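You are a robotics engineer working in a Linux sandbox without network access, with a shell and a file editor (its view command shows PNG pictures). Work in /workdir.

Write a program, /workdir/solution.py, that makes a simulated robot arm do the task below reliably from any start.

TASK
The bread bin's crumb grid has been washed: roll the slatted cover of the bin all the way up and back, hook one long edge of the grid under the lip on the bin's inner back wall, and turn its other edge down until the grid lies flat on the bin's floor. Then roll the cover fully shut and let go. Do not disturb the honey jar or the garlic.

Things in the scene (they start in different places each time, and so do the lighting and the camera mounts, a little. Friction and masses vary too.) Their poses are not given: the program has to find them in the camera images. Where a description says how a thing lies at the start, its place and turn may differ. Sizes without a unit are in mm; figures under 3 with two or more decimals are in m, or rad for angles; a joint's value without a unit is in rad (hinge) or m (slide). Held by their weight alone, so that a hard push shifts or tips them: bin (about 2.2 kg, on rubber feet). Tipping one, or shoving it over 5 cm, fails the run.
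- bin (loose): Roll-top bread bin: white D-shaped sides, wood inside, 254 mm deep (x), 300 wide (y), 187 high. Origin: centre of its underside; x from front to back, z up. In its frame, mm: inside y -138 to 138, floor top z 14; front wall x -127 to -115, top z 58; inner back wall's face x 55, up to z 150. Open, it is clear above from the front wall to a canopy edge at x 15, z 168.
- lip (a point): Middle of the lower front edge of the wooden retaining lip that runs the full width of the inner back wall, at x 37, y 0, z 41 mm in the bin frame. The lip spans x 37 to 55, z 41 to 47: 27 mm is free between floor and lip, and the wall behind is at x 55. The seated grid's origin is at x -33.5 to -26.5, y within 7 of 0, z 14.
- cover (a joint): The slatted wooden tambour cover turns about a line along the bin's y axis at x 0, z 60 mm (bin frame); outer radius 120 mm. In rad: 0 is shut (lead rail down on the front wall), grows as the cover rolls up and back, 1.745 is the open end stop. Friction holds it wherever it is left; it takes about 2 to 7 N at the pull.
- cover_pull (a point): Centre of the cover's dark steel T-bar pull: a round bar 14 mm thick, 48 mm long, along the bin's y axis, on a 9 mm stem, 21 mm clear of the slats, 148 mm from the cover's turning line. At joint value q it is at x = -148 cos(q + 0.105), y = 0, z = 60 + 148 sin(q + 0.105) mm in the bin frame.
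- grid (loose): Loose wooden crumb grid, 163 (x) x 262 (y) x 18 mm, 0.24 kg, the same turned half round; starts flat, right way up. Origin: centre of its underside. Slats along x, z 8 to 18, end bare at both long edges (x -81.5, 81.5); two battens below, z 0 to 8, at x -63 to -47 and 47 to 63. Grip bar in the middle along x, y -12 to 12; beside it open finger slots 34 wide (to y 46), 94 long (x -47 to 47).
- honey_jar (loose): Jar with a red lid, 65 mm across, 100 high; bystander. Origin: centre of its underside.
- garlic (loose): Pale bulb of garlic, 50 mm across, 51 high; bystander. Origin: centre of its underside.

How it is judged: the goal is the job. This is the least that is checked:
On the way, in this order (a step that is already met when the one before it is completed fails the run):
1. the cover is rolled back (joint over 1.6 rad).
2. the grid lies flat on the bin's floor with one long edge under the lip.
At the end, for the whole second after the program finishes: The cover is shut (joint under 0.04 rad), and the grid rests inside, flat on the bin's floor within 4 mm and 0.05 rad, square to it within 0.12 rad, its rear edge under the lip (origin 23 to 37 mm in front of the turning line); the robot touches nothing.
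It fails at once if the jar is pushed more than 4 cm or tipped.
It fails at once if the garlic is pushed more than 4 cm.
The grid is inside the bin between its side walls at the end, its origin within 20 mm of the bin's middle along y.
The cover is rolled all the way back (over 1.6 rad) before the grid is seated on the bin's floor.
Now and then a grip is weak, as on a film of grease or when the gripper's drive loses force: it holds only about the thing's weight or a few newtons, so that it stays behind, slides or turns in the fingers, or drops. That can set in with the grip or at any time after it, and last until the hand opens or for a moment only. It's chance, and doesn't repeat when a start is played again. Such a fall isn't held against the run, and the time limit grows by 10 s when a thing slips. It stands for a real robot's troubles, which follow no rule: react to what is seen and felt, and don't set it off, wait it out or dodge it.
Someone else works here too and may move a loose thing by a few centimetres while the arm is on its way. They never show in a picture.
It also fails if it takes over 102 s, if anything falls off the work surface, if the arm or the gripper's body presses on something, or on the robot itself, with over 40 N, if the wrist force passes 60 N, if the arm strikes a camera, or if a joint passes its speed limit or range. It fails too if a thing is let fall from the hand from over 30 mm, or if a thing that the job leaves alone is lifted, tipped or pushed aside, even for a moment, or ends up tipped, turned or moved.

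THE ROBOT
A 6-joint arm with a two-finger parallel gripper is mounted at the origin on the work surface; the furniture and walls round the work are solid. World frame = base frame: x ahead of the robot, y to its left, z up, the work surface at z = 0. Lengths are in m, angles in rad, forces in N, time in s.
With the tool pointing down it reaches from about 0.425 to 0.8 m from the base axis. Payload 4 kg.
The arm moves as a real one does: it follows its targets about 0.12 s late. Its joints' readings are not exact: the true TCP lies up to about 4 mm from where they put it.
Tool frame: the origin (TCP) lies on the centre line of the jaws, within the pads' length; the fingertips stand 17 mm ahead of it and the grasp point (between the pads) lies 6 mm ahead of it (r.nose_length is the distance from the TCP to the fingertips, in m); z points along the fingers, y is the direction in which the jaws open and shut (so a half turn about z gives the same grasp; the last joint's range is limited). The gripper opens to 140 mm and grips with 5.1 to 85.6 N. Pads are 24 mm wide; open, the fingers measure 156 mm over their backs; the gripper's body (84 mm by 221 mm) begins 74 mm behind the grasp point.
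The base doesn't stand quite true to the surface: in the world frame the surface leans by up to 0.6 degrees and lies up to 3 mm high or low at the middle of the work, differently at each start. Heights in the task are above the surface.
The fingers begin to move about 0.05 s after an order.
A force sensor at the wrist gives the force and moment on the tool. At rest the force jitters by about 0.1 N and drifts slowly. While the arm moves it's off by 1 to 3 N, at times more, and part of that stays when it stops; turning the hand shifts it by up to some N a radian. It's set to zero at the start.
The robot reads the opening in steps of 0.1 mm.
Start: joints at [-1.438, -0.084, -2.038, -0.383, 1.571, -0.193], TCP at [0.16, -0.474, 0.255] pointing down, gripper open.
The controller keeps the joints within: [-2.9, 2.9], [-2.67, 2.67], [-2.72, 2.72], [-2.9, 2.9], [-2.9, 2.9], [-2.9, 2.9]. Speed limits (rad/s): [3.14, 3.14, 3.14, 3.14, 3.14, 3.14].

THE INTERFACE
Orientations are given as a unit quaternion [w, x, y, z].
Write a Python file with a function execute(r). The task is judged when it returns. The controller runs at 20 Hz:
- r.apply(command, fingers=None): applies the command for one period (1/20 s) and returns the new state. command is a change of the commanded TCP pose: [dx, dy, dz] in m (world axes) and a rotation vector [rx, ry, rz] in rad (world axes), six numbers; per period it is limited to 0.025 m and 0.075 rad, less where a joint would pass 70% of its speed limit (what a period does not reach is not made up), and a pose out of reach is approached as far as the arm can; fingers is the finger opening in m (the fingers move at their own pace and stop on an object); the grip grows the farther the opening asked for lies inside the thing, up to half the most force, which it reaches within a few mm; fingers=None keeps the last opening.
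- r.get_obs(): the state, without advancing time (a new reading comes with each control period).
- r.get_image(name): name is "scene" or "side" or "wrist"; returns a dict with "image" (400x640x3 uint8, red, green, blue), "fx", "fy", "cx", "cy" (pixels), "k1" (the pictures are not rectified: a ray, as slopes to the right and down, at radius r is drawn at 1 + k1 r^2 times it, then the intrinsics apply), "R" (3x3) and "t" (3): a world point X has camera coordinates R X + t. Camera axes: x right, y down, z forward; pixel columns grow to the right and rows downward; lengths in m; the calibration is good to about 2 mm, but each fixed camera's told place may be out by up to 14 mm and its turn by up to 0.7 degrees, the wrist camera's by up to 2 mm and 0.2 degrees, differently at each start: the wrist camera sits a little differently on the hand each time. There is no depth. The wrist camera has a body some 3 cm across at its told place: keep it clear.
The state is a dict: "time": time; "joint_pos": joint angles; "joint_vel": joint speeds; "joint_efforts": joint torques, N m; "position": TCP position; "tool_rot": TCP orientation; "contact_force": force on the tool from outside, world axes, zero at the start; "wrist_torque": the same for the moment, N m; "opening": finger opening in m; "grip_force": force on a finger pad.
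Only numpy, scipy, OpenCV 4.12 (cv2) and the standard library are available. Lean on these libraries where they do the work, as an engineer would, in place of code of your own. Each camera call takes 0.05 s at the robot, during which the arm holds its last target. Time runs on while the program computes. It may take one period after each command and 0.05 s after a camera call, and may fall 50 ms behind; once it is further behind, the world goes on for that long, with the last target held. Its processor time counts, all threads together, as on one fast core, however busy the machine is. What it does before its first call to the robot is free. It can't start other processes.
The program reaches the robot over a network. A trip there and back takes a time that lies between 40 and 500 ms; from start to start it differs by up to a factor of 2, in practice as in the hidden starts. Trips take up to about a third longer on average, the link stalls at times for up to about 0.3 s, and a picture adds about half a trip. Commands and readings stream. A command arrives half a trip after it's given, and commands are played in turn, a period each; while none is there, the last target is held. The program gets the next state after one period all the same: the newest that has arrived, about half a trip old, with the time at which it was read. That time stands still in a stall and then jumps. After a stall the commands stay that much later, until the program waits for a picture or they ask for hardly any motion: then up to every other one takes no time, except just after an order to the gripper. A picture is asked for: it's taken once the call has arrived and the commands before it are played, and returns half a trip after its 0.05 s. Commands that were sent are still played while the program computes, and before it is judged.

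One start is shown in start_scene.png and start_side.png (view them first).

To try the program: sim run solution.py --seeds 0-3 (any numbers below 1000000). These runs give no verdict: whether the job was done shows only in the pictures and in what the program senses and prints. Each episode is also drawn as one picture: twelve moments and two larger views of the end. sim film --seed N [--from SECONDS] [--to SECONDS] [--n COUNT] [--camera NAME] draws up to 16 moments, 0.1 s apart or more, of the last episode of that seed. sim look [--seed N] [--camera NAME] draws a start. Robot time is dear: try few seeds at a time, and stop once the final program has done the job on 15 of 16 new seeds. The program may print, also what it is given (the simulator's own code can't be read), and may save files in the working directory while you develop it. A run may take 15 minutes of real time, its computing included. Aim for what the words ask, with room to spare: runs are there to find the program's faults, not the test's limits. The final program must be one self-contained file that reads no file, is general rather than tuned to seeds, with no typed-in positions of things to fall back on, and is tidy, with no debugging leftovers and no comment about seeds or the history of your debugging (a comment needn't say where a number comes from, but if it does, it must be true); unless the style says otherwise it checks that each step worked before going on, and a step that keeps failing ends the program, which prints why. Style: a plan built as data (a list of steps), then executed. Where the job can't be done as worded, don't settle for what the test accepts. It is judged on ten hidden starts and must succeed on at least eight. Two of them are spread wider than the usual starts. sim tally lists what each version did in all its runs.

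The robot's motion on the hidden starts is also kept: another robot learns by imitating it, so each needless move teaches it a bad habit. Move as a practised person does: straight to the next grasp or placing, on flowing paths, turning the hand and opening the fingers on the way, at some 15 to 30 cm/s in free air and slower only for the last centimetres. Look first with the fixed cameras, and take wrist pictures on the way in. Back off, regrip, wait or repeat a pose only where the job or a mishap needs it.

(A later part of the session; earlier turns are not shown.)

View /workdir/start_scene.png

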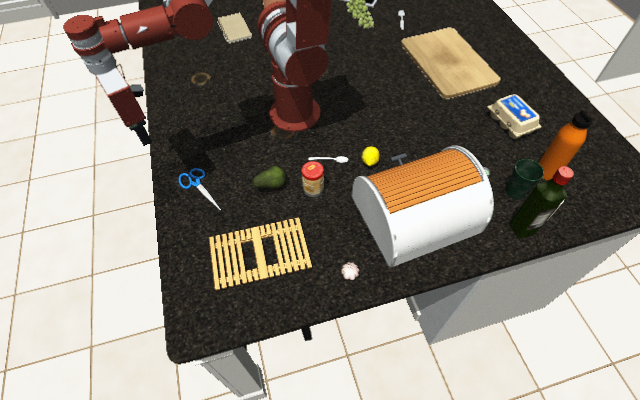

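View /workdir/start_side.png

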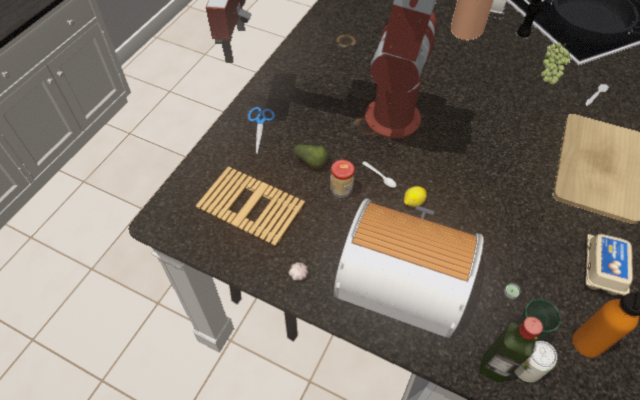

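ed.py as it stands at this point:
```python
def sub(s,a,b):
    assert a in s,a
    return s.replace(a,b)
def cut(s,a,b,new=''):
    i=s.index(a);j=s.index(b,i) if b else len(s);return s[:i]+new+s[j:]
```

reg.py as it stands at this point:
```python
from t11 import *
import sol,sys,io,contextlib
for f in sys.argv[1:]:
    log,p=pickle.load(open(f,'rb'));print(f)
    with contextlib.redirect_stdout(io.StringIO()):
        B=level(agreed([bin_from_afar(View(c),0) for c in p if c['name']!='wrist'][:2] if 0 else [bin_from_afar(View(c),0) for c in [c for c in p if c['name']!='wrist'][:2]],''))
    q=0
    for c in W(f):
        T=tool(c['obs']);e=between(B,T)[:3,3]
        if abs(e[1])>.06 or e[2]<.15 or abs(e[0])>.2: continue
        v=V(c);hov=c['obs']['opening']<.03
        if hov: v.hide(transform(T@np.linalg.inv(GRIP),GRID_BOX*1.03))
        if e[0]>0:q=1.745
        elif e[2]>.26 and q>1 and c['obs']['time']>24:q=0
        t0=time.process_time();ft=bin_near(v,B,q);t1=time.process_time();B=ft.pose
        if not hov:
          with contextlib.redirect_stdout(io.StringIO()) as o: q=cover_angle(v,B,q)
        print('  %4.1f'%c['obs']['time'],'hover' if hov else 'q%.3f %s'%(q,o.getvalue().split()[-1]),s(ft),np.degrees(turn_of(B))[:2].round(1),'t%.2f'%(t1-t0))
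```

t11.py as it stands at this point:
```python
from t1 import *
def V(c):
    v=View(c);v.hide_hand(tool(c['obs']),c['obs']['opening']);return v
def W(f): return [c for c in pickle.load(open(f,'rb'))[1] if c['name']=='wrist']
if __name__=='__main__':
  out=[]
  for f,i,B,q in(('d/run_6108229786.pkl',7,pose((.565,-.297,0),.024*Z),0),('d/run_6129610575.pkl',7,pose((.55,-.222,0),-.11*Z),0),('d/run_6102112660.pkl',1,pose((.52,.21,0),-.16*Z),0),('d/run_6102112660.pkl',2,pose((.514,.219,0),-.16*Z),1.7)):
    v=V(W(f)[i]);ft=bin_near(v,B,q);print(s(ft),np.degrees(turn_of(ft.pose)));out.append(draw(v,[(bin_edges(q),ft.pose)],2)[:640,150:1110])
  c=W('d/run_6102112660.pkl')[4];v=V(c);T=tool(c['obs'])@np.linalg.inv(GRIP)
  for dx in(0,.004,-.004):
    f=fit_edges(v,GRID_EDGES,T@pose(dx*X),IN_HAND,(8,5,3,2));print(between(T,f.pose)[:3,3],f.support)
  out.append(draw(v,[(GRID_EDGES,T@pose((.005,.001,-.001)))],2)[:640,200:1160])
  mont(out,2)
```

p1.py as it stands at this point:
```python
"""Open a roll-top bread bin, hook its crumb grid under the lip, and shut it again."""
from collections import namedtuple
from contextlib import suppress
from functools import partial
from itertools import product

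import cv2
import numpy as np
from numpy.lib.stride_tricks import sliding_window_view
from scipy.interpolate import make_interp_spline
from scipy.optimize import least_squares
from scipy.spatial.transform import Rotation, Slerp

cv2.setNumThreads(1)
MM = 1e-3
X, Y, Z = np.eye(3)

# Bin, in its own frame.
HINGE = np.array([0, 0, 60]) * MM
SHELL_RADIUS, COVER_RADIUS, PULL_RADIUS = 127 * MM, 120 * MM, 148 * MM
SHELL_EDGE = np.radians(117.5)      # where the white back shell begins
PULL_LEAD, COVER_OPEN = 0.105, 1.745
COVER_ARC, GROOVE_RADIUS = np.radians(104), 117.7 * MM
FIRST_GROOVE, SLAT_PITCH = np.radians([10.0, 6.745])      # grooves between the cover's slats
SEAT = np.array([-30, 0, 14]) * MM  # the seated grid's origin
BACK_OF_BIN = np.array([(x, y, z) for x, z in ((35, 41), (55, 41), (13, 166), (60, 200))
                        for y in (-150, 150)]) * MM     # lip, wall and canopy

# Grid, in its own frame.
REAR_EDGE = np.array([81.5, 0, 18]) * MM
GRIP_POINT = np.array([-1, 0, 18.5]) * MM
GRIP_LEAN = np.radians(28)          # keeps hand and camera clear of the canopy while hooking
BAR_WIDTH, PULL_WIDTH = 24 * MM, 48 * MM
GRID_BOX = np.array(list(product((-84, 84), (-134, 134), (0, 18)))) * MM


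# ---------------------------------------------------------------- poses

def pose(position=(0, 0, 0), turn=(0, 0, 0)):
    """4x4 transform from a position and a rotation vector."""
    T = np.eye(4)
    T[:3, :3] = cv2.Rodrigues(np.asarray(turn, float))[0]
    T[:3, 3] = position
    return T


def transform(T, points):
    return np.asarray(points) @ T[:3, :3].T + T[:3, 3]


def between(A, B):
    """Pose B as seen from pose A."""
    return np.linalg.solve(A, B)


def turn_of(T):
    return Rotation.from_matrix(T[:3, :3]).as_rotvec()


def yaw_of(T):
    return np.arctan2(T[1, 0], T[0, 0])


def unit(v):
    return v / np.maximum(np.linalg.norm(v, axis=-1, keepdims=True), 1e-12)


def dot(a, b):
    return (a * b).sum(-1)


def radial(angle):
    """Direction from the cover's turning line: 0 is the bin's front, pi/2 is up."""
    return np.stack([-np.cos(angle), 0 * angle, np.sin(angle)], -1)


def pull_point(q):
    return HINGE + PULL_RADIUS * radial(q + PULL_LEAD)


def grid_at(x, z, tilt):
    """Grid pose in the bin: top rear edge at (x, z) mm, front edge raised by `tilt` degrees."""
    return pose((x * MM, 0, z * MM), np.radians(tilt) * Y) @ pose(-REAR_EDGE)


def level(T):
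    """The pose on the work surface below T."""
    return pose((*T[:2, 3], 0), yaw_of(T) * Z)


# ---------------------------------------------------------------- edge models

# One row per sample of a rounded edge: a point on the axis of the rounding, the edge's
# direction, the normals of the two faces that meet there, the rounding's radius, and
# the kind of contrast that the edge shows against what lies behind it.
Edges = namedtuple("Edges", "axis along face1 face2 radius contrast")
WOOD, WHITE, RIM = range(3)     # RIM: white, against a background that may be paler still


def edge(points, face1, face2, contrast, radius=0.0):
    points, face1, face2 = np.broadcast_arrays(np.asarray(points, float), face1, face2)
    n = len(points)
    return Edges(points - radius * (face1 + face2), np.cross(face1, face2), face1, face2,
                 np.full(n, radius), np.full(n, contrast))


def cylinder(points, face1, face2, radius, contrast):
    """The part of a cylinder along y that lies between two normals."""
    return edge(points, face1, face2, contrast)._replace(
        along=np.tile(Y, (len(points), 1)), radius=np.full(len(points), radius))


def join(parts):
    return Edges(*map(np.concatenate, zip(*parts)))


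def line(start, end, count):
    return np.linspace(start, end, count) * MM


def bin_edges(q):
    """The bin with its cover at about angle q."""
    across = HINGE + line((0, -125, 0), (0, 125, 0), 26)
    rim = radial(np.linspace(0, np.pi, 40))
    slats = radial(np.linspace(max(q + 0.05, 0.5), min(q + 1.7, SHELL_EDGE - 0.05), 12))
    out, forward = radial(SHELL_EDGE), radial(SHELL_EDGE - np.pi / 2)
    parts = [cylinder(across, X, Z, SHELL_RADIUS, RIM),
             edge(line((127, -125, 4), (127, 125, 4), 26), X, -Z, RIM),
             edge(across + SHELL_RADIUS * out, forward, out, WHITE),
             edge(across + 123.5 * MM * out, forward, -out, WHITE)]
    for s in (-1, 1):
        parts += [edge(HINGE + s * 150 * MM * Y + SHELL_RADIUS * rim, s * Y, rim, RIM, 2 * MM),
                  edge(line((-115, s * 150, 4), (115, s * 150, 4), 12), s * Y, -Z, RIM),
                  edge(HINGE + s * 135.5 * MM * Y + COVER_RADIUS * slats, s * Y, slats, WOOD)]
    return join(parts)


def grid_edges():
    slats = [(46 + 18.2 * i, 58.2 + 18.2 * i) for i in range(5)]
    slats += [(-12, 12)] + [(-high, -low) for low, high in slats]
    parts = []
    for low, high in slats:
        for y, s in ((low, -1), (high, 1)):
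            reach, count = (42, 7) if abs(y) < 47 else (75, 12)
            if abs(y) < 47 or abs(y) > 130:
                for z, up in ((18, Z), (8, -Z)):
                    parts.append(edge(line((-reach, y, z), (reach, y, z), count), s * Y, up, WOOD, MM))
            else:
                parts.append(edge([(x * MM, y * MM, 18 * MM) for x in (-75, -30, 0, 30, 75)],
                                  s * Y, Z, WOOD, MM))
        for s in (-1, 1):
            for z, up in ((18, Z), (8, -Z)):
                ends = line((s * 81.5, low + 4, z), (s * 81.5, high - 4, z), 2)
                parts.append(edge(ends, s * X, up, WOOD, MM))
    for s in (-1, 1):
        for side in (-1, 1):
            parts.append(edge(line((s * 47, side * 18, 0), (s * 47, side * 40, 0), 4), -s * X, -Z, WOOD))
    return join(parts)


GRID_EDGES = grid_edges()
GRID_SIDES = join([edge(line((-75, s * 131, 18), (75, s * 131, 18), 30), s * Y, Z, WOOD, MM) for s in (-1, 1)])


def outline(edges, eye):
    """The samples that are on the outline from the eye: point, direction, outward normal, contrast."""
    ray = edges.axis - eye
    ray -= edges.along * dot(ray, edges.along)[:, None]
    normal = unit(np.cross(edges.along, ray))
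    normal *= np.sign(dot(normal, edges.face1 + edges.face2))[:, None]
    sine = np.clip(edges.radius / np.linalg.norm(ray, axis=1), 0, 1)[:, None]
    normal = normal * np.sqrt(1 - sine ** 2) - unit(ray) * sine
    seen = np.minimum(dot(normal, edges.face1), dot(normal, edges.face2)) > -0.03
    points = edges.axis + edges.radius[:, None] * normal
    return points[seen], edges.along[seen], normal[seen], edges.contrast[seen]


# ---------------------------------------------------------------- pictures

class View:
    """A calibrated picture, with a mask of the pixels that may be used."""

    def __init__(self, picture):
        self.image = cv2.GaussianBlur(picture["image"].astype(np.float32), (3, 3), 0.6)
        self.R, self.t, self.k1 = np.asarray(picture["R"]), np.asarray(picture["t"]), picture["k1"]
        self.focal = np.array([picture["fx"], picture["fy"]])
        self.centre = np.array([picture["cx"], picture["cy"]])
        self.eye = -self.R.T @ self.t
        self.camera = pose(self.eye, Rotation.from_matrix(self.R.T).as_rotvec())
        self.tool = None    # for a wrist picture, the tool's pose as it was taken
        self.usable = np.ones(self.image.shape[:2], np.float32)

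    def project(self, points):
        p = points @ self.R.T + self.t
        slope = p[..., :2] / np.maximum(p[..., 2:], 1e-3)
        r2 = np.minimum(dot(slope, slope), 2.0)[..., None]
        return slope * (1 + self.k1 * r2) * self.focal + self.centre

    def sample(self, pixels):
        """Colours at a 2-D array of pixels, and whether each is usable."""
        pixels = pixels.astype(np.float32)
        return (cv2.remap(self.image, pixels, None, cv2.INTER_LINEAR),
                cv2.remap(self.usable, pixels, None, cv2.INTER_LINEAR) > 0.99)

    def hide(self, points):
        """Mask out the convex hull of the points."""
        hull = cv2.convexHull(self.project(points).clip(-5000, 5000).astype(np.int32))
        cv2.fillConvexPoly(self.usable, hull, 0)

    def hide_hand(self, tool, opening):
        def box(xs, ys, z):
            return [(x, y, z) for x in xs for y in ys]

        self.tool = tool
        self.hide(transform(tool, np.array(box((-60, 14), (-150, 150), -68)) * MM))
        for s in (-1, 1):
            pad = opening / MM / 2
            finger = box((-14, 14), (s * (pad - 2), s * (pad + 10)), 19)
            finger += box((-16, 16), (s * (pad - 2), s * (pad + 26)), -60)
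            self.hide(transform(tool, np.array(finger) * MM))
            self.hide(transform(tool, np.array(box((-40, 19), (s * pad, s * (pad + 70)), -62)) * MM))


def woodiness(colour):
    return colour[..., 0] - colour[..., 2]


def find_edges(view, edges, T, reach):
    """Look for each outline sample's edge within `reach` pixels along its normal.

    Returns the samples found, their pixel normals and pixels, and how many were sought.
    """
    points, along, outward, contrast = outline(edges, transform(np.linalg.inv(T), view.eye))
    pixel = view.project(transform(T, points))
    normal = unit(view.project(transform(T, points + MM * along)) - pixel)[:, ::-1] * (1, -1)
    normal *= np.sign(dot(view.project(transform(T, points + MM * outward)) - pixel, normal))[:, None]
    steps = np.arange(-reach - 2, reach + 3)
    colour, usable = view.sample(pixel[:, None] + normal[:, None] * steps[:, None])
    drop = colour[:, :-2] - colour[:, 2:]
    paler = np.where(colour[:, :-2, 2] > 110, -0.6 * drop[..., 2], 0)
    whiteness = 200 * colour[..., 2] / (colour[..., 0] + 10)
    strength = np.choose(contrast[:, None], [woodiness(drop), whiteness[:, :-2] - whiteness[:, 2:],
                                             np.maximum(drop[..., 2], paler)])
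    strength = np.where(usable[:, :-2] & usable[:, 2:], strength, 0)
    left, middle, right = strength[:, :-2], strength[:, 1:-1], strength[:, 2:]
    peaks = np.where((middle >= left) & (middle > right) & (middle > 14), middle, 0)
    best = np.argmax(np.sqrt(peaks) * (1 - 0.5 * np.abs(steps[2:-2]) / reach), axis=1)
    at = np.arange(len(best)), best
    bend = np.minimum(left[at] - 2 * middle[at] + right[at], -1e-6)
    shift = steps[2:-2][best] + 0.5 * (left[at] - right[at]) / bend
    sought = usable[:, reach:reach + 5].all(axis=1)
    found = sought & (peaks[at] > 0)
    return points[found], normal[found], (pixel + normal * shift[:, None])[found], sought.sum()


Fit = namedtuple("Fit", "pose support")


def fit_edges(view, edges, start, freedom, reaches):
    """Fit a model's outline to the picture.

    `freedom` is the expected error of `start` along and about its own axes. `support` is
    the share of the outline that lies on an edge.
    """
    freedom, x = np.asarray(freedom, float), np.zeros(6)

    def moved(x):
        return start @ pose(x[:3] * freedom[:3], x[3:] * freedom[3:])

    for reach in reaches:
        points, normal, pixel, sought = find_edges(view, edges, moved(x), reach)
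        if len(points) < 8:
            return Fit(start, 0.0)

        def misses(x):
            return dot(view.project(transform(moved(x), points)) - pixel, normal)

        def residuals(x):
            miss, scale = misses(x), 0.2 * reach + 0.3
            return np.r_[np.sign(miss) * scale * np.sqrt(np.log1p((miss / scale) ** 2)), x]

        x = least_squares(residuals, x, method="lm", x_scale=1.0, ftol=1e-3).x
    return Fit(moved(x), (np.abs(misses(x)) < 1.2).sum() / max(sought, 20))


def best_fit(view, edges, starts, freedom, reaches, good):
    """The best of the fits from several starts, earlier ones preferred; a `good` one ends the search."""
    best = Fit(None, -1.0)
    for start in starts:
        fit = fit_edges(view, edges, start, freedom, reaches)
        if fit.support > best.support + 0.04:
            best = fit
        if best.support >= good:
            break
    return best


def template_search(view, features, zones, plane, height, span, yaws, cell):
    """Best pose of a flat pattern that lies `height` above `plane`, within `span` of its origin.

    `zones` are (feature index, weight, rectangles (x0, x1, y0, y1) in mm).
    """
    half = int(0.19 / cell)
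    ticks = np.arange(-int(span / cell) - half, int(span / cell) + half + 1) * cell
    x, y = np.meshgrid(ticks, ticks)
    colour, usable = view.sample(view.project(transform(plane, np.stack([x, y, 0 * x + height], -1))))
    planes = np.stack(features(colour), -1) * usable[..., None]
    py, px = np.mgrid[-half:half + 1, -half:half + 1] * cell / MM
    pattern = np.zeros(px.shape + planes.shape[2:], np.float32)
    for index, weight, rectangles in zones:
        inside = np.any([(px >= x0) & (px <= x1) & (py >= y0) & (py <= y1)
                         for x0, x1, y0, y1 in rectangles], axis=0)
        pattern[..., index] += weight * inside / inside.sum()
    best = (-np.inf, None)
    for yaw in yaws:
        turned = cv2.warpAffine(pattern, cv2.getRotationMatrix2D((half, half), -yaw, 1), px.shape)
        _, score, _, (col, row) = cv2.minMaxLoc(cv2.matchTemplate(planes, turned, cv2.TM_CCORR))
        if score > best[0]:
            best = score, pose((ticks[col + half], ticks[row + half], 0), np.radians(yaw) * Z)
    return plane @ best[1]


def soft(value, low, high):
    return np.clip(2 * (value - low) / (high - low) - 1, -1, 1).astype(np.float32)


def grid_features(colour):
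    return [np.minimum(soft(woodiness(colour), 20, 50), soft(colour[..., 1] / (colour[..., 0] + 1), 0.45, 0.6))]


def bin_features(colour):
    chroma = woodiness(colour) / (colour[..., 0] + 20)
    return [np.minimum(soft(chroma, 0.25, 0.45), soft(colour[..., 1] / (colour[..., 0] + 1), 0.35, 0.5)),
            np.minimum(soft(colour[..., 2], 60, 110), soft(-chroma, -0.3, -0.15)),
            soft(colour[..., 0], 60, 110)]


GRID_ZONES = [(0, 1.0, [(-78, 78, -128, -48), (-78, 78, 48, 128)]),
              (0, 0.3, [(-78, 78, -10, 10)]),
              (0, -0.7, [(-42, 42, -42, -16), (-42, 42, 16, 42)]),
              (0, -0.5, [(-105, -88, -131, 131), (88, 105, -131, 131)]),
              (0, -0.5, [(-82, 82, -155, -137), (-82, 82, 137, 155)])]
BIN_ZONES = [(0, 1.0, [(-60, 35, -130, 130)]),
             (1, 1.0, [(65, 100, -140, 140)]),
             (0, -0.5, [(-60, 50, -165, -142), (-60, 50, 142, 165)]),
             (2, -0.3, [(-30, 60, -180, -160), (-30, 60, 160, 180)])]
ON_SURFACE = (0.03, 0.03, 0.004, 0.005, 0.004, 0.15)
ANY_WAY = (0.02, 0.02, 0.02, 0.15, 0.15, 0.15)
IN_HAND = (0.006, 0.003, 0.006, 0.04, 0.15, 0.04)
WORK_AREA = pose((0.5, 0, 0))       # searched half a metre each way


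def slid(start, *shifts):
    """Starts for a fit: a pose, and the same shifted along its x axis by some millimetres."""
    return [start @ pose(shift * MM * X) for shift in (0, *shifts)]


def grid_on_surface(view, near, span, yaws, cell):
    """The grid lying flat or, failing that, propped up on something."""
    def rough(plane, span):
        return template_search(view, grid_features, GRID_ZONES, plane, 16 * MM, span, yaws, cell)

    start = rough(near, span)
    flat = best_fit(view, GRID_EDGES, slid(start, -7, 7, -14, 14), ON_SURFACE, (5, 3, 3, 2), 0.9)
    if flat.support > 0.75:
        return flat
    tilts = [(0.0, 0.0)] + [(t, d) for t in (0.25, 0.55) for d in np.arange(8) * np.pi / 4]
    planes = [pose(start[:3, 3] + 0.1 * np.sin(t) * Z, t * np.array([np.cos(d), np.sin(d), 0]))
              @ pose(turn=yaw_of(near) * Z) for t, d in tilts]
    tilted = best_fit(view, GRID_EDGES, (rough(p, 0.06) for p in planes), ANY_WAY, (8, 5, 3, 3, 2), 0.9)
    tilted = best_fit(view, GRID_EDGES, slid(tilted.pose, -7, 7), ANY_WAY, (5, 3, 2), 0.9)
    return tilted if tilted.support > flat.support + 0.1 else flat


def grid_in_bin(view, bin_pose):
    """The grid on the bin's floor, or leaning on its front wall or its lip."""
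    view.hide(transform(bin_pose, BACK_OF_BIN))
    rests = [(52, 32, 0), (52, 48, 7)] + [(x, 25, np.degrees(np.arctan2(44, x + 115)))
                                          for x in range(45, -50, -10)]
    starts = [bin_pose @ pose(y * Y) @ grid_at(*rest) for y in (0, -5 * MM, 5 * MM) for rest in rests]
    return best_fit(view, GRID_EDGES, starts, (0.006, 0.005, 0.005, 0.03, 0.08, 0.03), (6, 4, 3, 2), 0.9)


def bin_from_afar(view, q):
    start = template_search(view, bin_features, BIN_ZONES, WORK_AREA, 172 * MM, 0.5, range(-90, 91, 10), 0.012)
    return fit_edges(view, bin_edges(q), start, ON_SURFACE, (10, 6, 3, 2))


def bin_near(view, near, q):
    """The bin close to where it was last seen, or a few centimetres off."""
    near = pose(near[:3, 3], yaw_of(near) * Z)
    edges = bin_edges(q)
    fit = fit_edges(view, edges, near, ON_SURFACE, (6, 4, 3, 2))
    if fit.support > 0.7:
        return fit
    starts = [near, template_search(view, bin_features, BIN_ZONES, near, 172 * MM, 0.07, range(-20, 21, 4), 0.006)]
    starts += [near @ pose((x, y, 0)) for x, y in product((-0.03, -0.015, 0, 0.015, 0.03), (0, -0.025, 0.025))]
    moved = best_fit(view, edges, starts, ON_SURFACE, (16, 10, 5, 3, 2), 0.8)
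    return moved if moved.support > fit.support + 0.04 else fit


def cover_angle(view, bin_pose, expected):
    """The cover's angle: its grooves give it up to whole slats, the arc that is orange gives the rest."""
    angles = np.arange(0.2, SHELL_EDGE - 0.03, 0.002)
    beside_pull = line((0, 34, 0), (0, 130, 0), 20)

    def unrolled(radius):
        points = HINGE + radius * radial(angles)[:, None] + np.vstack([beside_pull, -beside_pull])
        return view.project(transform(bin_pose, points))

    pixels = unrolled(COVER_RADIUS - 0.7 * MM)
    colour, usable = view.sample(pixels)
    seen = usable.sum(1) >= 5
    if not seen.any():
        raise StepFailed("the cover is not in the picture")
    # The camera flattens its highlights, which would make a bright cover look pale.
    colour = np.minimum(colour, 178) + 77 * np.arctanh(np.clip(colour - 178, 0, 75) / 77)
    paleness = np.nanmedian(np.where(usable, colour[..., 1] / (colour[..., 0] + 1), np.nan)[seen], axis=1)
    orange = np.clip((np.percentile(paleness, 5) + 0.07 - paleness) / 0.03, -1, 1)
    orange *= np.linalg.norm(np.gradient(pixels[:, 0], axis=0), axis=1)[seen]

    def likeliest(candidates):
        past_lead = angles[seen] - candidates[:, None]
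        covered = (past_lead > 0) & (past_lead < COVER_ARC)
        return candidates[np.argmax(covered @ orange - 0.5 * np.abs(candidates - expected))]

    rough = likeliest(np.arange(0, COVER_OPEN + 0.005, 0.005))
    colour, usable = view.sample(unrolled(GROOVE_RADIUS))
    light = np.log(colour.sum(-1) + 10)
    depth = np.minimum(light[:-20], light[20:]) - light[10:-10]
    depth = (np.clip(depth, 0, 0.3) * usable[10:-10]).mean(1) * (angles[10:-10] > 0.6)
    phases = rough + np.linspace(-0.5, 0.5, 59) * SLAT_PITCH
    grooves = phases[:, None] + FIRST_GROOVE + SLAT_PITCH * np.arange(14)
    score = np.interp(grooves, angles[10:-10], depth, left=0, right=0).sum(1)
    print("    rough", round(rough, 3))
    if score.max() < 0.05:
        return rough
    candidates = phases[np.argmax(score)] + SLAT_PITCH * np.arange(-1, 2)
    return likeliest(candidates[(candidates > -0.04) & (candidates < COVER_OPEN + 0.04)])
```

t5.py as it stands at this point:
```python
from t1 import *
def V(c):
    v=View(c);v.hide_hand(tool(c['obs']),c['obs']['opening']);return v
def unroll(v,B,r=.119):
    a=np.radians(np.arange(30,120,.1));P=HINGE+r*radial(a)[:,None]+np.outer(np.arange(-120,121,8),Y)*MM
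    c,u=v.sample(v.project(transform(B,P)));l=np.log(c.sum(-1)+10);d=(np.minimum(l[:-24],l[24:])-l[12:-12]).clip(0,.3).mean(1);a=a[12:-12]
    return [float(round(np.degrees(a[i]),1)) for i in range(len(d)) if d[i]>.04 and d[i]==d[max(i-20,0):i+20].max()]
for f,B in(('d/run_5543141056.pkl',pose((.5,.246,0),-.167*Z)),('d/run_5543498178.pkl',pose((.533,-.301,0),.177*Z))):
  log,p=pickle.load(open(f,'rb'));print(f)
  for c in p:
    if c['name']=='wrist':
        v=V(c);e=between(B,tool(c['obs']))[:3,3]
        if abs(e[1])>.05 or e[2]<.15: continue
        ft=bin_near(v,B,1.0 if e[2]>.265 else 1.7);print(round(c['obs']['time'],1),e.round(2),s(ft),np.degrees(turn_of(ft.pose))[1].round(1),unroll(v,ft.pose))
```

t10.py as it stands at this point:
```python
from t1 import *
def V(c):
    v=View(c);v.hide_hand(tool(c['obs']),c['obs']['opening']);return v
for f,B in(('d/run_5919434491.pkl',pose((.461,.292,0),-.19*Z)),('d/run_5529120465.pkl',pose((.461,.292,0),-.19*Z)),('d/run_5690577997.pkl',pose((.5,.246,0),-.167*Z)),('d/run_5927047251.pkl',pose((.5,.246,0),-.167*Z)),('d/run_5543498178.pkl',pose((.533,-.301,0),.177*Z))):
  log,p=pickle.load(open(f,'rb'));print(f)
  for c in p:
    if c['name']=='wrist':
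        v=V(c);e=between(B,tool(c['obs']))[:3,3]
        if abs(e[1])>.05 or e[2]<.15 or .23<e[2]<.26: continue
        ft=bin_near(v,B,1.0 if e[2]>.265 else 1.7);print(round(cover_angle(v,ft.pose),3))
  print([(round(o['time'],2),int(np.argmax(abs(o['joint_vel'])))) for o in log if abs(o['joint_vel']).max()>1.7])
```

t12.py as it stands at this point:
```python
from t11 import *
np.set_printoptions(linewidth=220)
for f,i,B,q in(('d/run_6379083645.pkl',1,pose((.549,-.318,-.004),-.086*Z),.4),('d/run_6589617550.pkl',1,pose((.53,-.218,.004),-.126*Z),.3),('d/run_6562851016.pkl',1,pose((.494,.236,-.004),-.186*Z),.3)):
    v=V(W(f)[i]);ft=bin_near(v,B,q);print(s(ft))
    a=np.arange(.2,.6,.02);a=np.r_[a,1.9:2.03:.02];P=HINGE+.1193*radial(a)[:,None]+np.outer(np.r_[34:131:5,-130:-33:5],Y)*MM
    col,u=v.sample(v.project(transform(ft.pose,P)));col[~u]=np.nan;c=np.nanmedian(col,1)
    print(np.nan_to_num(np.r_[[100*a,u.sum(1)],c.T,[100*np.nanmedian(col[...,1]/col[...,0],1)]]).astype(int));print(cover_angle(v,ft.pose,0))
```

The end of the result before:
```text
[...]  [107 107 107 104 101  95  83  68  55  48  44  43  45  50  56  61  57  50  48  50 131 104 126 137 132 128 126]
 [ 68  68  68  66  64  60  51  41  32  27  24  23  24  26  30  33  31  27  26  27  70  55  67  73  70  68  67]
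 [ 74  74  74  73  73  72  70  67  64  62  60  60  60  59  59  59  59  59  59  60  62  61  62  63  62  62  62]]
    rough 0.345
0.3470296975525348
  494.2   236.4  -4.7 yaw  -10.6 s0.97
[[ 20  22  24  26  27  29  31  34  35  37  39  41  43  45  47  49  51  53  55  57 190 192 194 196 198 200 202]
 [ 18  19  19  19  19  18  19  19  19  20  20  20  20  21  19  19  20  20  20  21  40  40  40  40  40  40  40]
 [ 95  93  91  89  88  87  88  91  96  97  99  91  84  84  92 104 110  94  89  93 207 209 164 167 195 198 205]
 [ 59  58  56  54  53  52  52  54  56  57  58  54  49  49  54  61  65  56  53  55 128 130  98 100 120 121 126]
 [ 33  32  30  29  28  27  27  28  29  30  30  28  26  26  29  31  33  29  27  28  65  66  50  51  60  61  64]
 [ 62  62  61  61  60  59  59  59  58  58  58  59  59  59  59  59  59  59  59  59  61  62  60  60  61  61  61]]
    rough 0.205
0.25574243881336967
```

```bash
cd /workdir; python3 - <<'E'
from ed import *
s=open('p1.py').read()
s=cut(s,"def bin_near","def cover_angle",'''def bin_near(view, last, q):
    """The bin where it was last seen, or a few centimetres off."""
    near, edges = pose(last[:3, 3], yaw_of(last) * Z), bin_edges(q)
    found = template_search(view, bin_features, BIN_ZONES, near, 172 * MM, 0.07, range(-20, 21, 4), 0.006)
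    around = [near @ pose((x, y, 0)) for x, y in product((-0.03, -0.015, 0, 0.015, 0.03), (0, -0.025, 0.025))]
    fit = fit_edges(view, edges, near, ON_SURFACE, (6, 4, 3, 2))
    for starts, good in (([near, found], 0.9), (around, 0.8)):
        if fit.support < good:
            fit = better(fit, best_fit(view, edges, starts, ON_SURFACE, (16, 10, 5, 3, 2), 0.9))
    return fit


''')
s=cut(s,"def best_fit","def template_search",'''def better(fit, other):
    """The first fit, unless the other is clearly better."""
    return other if other.support > fit.support + 0.04 else fit


def best_fit(view, edges, starts, freedom, reaches, good):
    """The best of the fits from several starts; a `good` one ends the search."""
    best = Fit(None, -1.0)
    for start in starts:
        best = better(best, fit_edges(view, edges, start, freedom, reaches))
        if best.support >= good:
            break
    return best


''')
open('p1.py','w').write(s)
E
cat p1.py p2.py p3.py > sol.py; OMP_NUM_THREADS=1 python3 reg.py d/run_6*.pkl d/run_59*.pkl | grep -A1 ^d | grep -v "^[d-]"; cat > t12.py <<'E'
from t11 import *
out=[]
for f,B,ids in(('d/run_6974958239.pkl',None,(5,6,7,8,9,10)),('d/run_6914343898.pkl',None,(5,6,7))):
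    log,p=pickle.load(open(f,'rb'));B=level(agreed([bin_from_afar(View(c),0) for c in [c for c in p if c['name']!='wrist'][:2]],''));P=W(f);B=bin_near(V(P[1]),B,0).pose;B=bin_near(V(P[2]),B,1.7).pose
    for i in ids:
        v=V(P[i]);ft=grid_in_bin(v,B);report(str(i),ft._replace(pose=between(B,ft.pose)));out.append(draw(V(P[i]),[(GRID_EDGES,ft.pose)],1.5)[:500,160:800])
mont(out,3)
E
python3 t12.py
```

View /workdir/m.png

```text
   2.8 q0.403 0.415   548.9  -317.9  -4.5 yaw   -4.9 s0.94 [ 0.3 -0.3] t0.04
   4.8 q0.225 0.205   529.8   217.3   0.8 yaw   -9.3 s1.00 [-0.1 -0.2] t0.04
   5.2 q0.052 0.04   534.4   223.6   3.7 yaw   -2.7 s0.97 [ 0. -0.] t0.05
   2.9 q0.044 0.04   565.2  -299.3  -2.6 yaw    2.0 s0.88 [ 0.2 -0.6] t0.05
   3.2 q0.194 0.18   549.8  -223.2   0.1 yaw   -6.1 s0.97 [ 0.2 -0.5] t0.03
   4.9 q0.379 0.375   460.5   292.3   4.7 yaw  -10.9 s0.96 [ 0.2 -0.4] t0.03
   2.8 q0.403 0.415   548.9  -317.8  -4.5 yaw   -4.9 s0.92 [ 0.3 -0.3] t0.04
   5.2 q0.052 0.04   534.3   223.6   3.7 yaw   -2.7 s0.98 [0. 0.] t0.05
   5.1 q0.195 0.185   485.4   270.0  -0.3 yaw    6.7 s1.00 [-0.  -0.2] t0.05
   3.0 q0.179 0.165   524.9  -330.0  -0.0 yaw    6.6 s0.92 [ 0.  -0.1] t0.05
   5.2 q0.389 0.395   528.2   269.1   0.9 yaw   -7.9 s0.97 [ 0.1 -0.2] t0.06
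   4.5 q0.256 0.205   494.2   236.4  -4.6 yaw  -10.7 s0.95 [-0.2 -0.4] t0.04
   3.2 q0.347 0.345   530.1  -218.3   3.7 yaw   -7.2 s0.99 [-0.1 -0.6] t0.03
   2.6 q0.401 0.395   546.5  -329.7  -0.9 yaw   -5.3 s0.94 [ 0.1 -0.3] t0.03
   3.1 q0.227 0.205   497.2  -207.8   0.6 yaw    8.4 s0.99 [-0.1 -0.5] t0.02
   4.8 q0.398 0.41   444.2   265.0   0.7 yaw  -10.4 s0.99 [ 0.2 -0.3] t0.02
   2.8 q0.327 0.315   505.5  -235.4   4.1 yaw   -3.3 s1.00 [-0.2 -0.2] t0.02
   4.5 q0.008 0.0   586.3   227.0   4.2 yaw   -3.1 s0.83 [0. 0.] t0.04
   4.9 q0.381 0.375   460.5   292.3   4.7 yaw  -10.9 s0.96 [ 0.2 -0.4] t0.02
   2.9 q0.015 0.005   533.5  -304.6  -1.3 yaw   10.5 s0.93 [0.1 0.1] t0.04
   5.0 q0.265 0.265   497.9   245.5   0.8 yaw   -9.4 s0.89 [ 0.1 -0.5] t0.05
     [589.1 228.9   3.7] [ 0.   0.  -2.4] 0.99
     [578.9 214.5   6.5] [-0.  -0.  -2.8] 1.0
    5 [-91.4  -1.2  51. ] [ 0.2 20.5  0.1] 0.69
    6 [-91.2  -0.7  50.1] [-0.1 20.4  0.1] 0.59
    7 [-91.9   6.5  44.9] [-0.2 15.6 -0.1] 0.6
    8 [-92.2   7.2  44.2] [-0.4 15.6 -0.1] 0.62
    9 [-32.5   4.5  27.5] [-3.3  0.2  0.3] 0.44
    10 [-29.4   6.6  17.6] [-0.6  0.2 -0.2] 0.54
     [ 510.3 -224.9   -8.4] [ 0.1  0.1 -3.5] 1.0
     [ 516.4 -249.2    1. ] [-0.1 -0.2 -3.5] 0.9
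    5 [-85.4  -3.7  41. ] [ 2.2 18.7  0.7] 0.51
    6 [-80.2  -3.6  35.2] [ 0.3 21.5  0. ] 0.49
    7 [-65.1   2.6  33.5] [ 0.2 13.9 -1.1] 0.32
```

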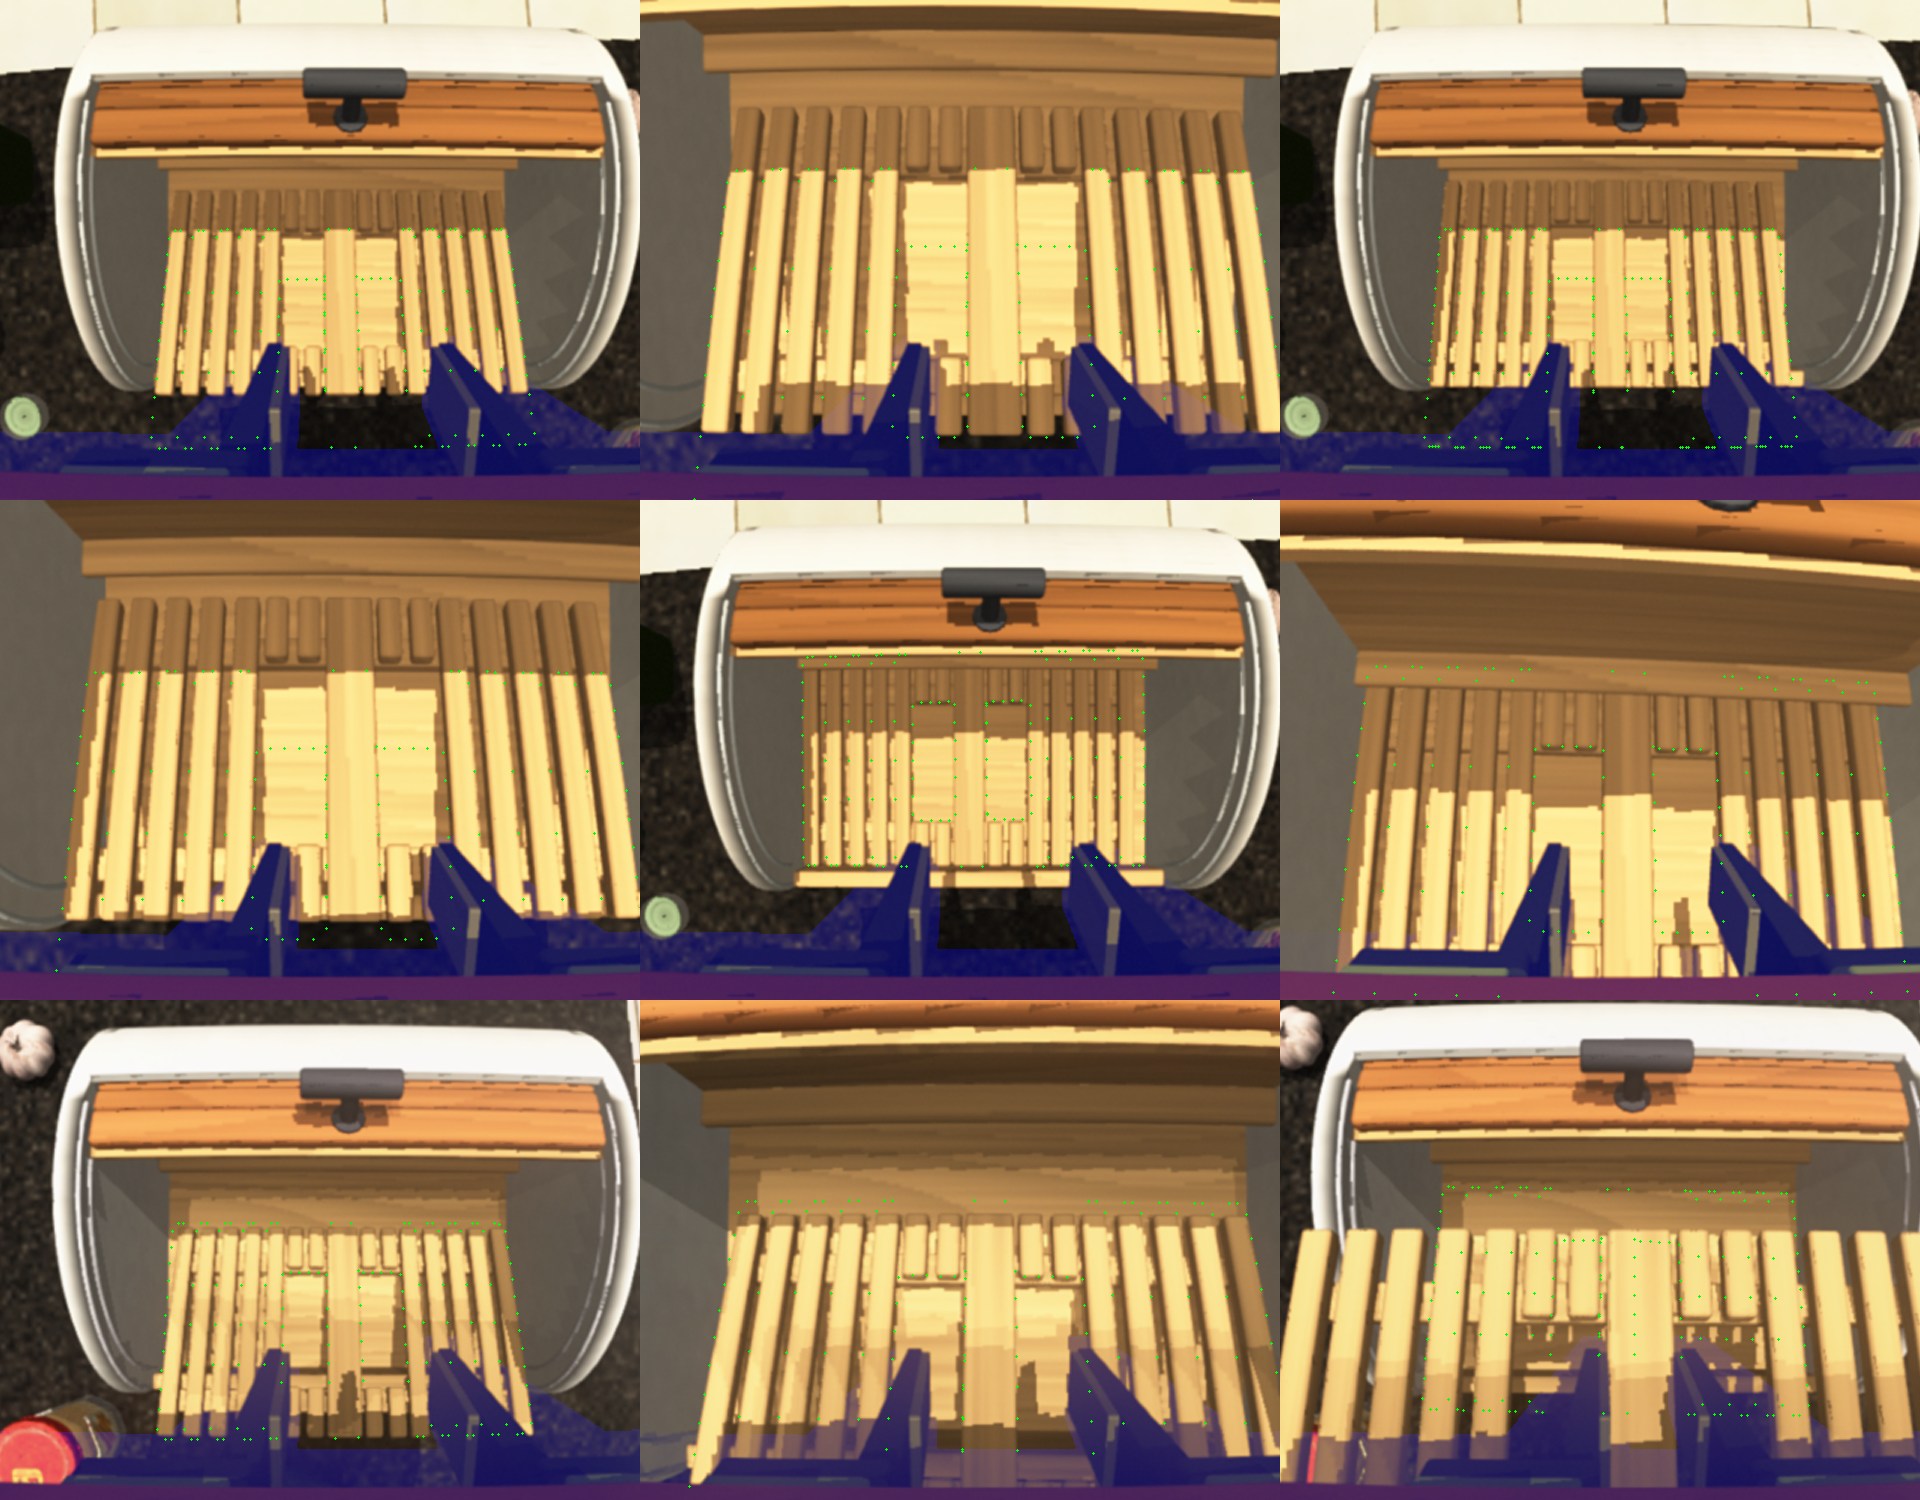

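```bash
cd /workdir; python3 - <<'E'
from ed import *
s=open('p1.py').read()
s=sub(s,"line((-75, s * 131, 18), (75, s * 131, 18), 30)","line((-70, s * 131, 18), (70, s * 131, 18), 30)")
s=cut(s,"def grid_in_bin","def bin_from_afar",'''def grid_in_bin(view, bin_pose):
    """The grid on the bin's floor, or leaning on its front wall or its lip.

    Wood on wood and shadows make the slats' ends unreliable here. The outer sides, seen against
    the side walls, give the grid's plane; where that meets the floor is where a leaning grid stands.
    """
    view.hide(transform(bin_pose, BACK_OF_BIN))
    rests = [(52, 32, 0), (52, 48, 7)] + [(x, 25, np.degrees(np.arctan2(44, x + 115))) for x in (40, 15, -10, -30)]
    starts = [bin_pose @ pose(y * MM * Y) @ grid_at(*rest) for y in (0, -5, 5) for rest in rests]
    fit = best_fit(view, GRID_SIDES, starts, (MM, 0.005, 0.01, 0.005, 0.1, 0.03), (12, 6, 3, 2), 0.9)
    for _ in range(2):
        T = between(bin_pose, fit.pose)
        if T[2, 0] < -0.2:
            shift = (FLOOR - transform(T, REAR_FEET)[:, 2].min()) / T[2, 0]
        else:
            shift = SEAT[0] - T[0, 3]
        start = fit.pose @ pose(np.clip(shift, -0.04, 0.04) * X)
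        fit = fit_edges(view, GRID_SIDES, start, (MM, 0.005, 0.01, 0.005, 0.1, 0.03), (3, 2))
    return fit


''')
s=sub(s,"GRIP_POINT =","REAR_FEET = np.array([(63, 0, 0), (81.5, 0, 8)]) * MM\nGRIP_POINT =")
s=sub(s,"SEAT = np.array","FLOOR = 14 * MM\nSEAT = np.array")
open('p1.py','w').write(s)
E
cat p1.py p2.py p3.py > sol.py; cat > t12.py <<'E'
from t11 import *
out=[]
for f,B,ids in(('d/run_6974958239.pkl',None,(5,6,7,8,9,10)),('d/run_6914343898.pkl',None,(5,6)),('d/run_6415297679.pkl',None,(5,7)),('d/run_6533648462.pkl',None,(5,)),('d/run_5543141056.pkl',None,(2,6)),('d/run_5529120465.pkl',None,(2,)),('d/run_6562851016.pkl',None,(6,))):
    log,p=pickle.load(open(f,'rb'));B=level(agreed([bin_from_afar(View(c),0) for c in [c for c in p if c['name']!='wrist'][:2]],''));P=W(f);B=bin_near(V(P[1]),B,0 if '_6' in f else 1.7).pose;B=bin_near(V(P[2]),B,1.7).pose
    for i in ids:
        t=time.process_time();v=V(P[i]);ft=grid_in_bin(v,B);report('>%d pres %.2f t %.2f'%(i,fit_edges(v,GRID_EDGES,ft.pose,[.001]*3+[.005]*3,(3,)).support,time.process_time()-t),ft._replace(pose=between(B,ft.pose)));out.append(draw(V(P[i]),[(GRID_EDGES,ft.pose)],1.5)[:500,160:800])
mont(out[:12],3)
E
OMP_NUM_THREADS=1 python3 t12.py | grep '>'
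```

View /workdir/m.png

```text
    >5 pres 0.40 t 0.04 [-50.3  -0.9  35.4] [ 0.  19.8  0.2] 0.83
    >6 pres 0.39 t 0.04 [-54.7  -0.7  36.2] [ 0.  20.7  0.1] 0.95
    >7 pres 0.33 t 0.03 [-30.    4.4  32.9] [-0.1  8.3 -2.4] 0.93
    >8 pres 0.52 t 0.16 [-46.3   6.8  31. ] [-0.  15.6 -0.1] 0.87
    >9 pres 0.35 t 0.02 [-30.    2.7  27.7] [ 0.  -0.1  0.1] 1.0
    >10 pres 0.49 t 0.02 [-30.    6.1  17.8] [0.  0.2 0. ] 1.0
    >5 pres 0.25 t 0.16 [-30.1  -0.8  24.4] [ 0.2 12.1  2.7] 0.84
    >6 pres 0.50 t 0.06 [-86.4  -3.4  37.4] [-0.  21.8 -0. ] 0.93
    >5 pres 0.30 t 0.05 [-79.2   0.5  38.5] [-0.3 22.8 -1.7] 0.87
    >7 pres 0.47 t 0.01 [-30.    1.5  14.4] [ 0.   0.3 -0.1] 1.0
    >5 pres 0.54 t 0.01 [-30.    1.1  21.4] [-0.   0.2  0. ] 1.0
    >2 pres 0.36 t 0.02 [-30.    0.7  20.9] [-0.  -0.1  0. ] 1.0
    >6 pres 0.58 t 0.02 [-30.    1.4  13.3] [0.  0.4 0.1] 1.0
    >2 pres 0.24 t 0.01 [-30.    0.8  20.2] [-0.   0.3  0.1] 1.0
    >6 pres 0.21 t 0.01 [-30.    0.3  13.3] [ 0.   0.3 -0. ] 1.0
```

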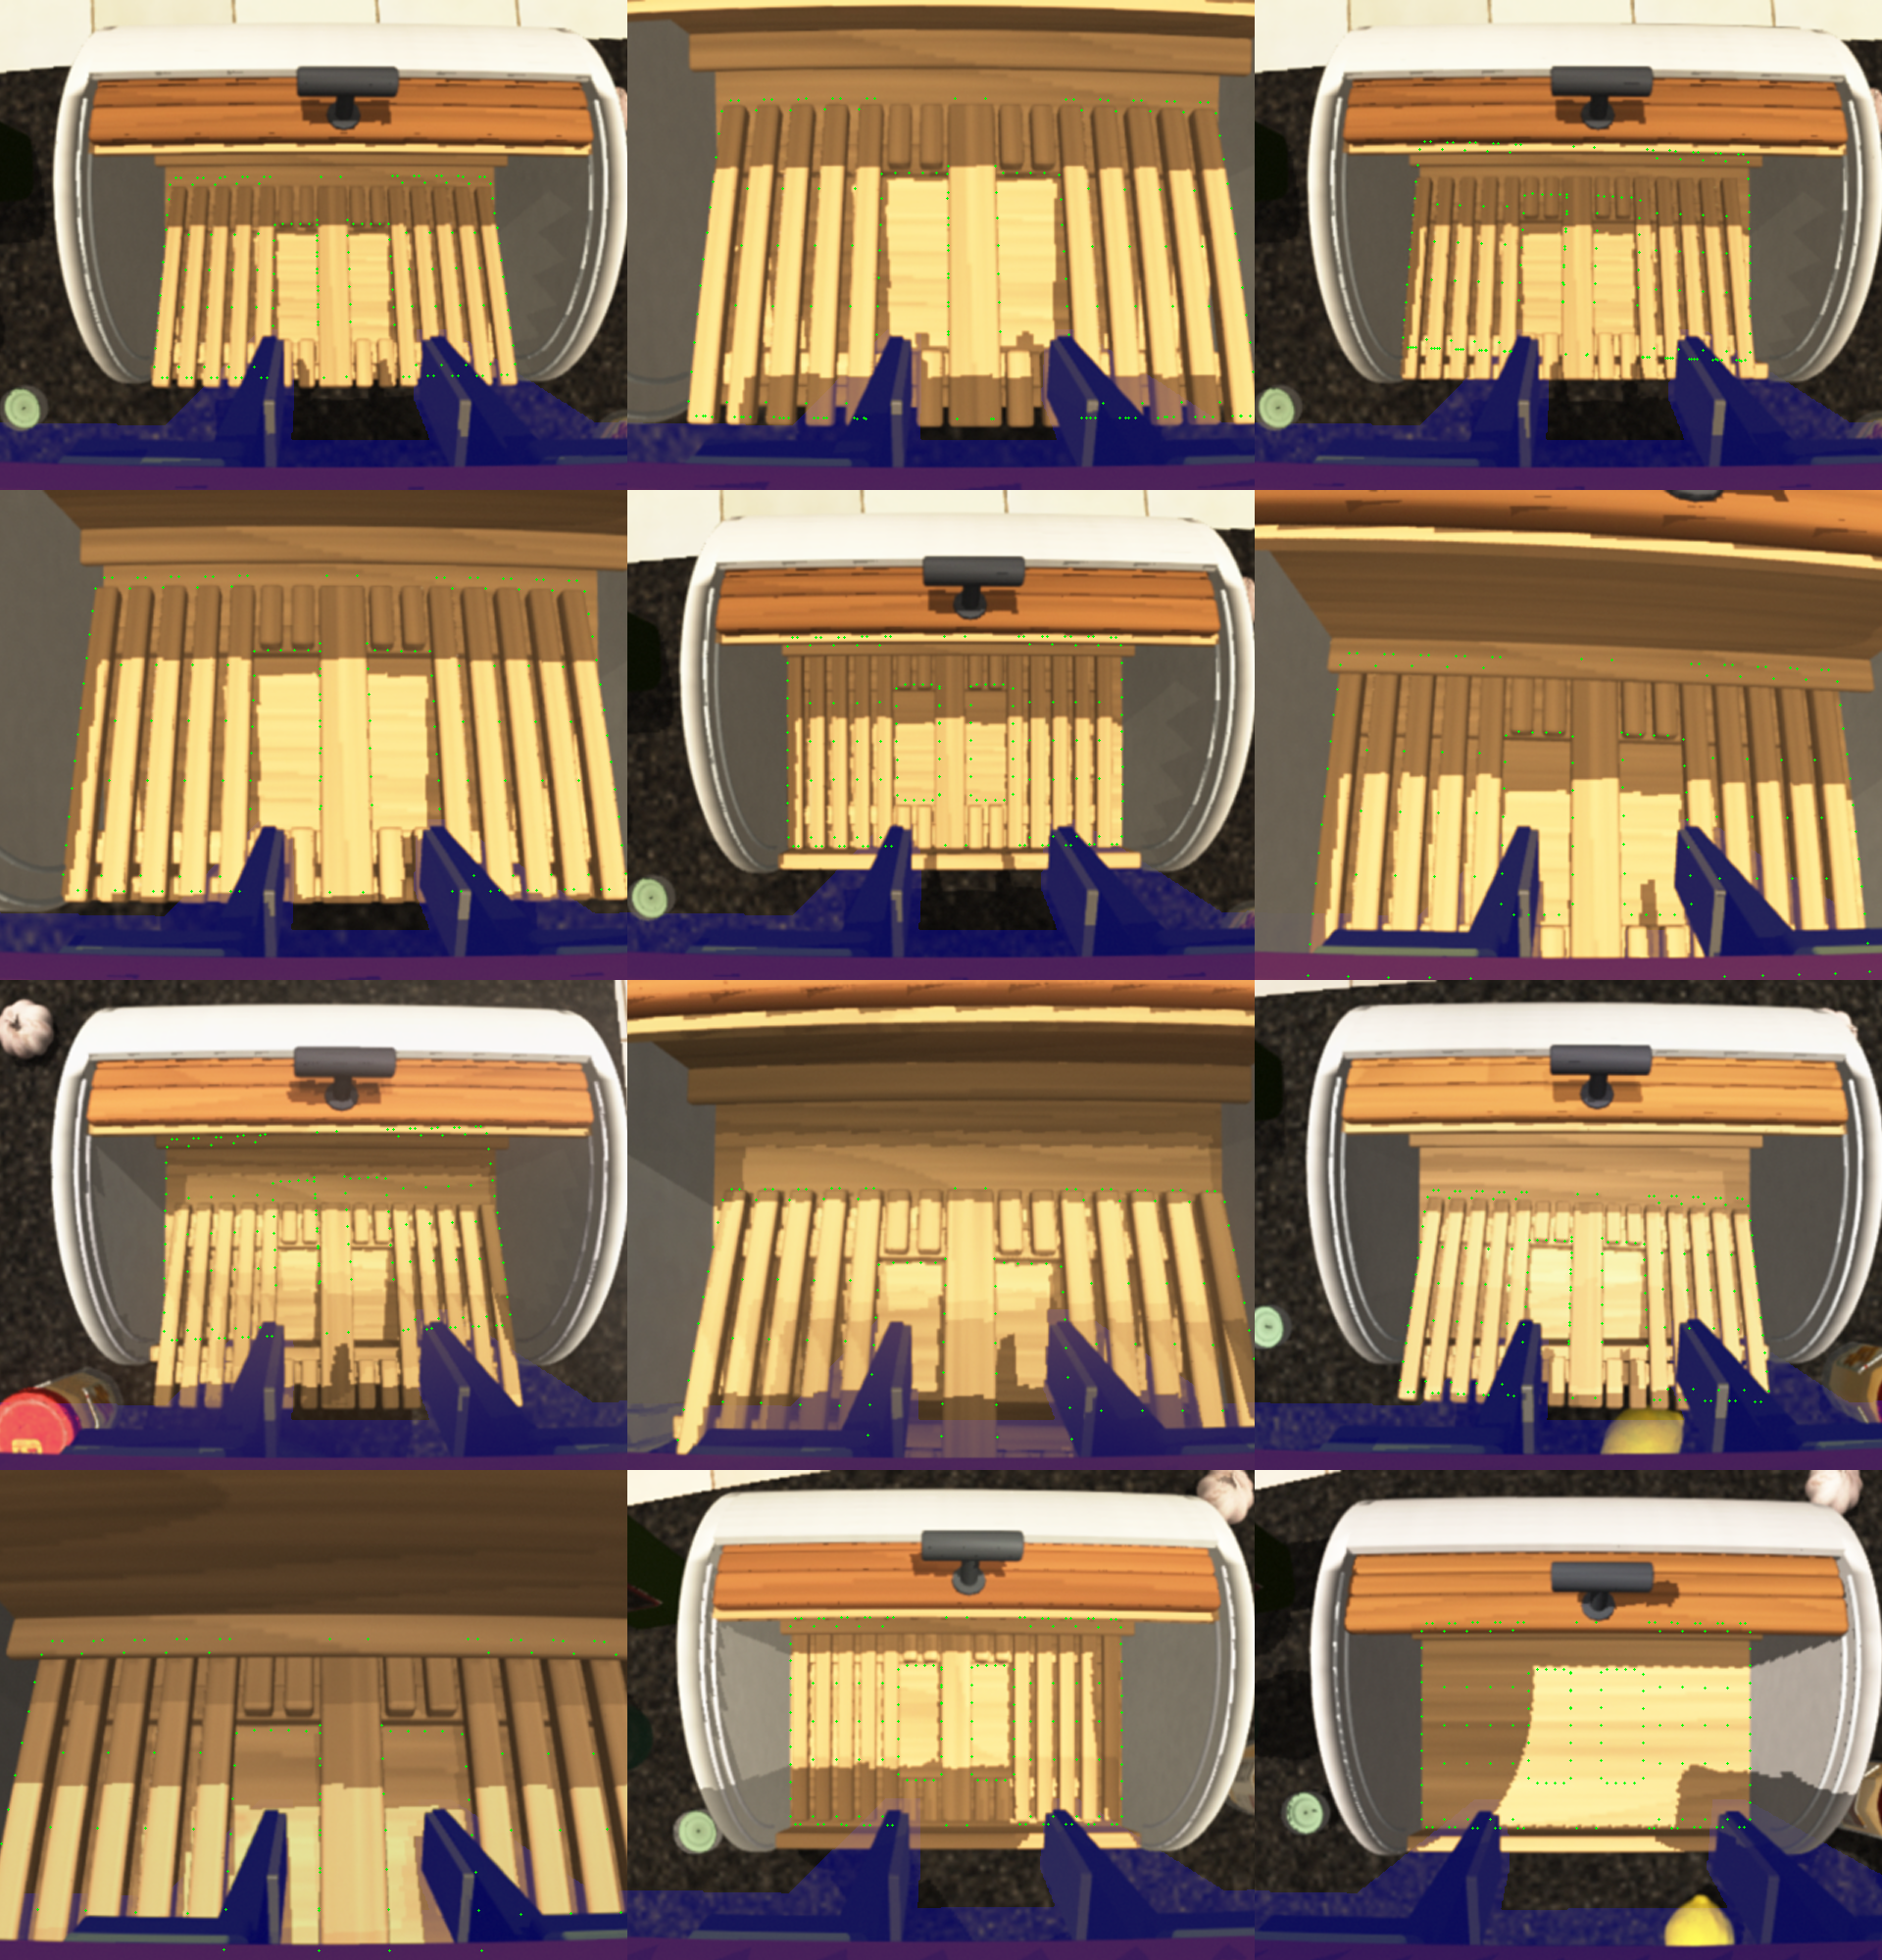

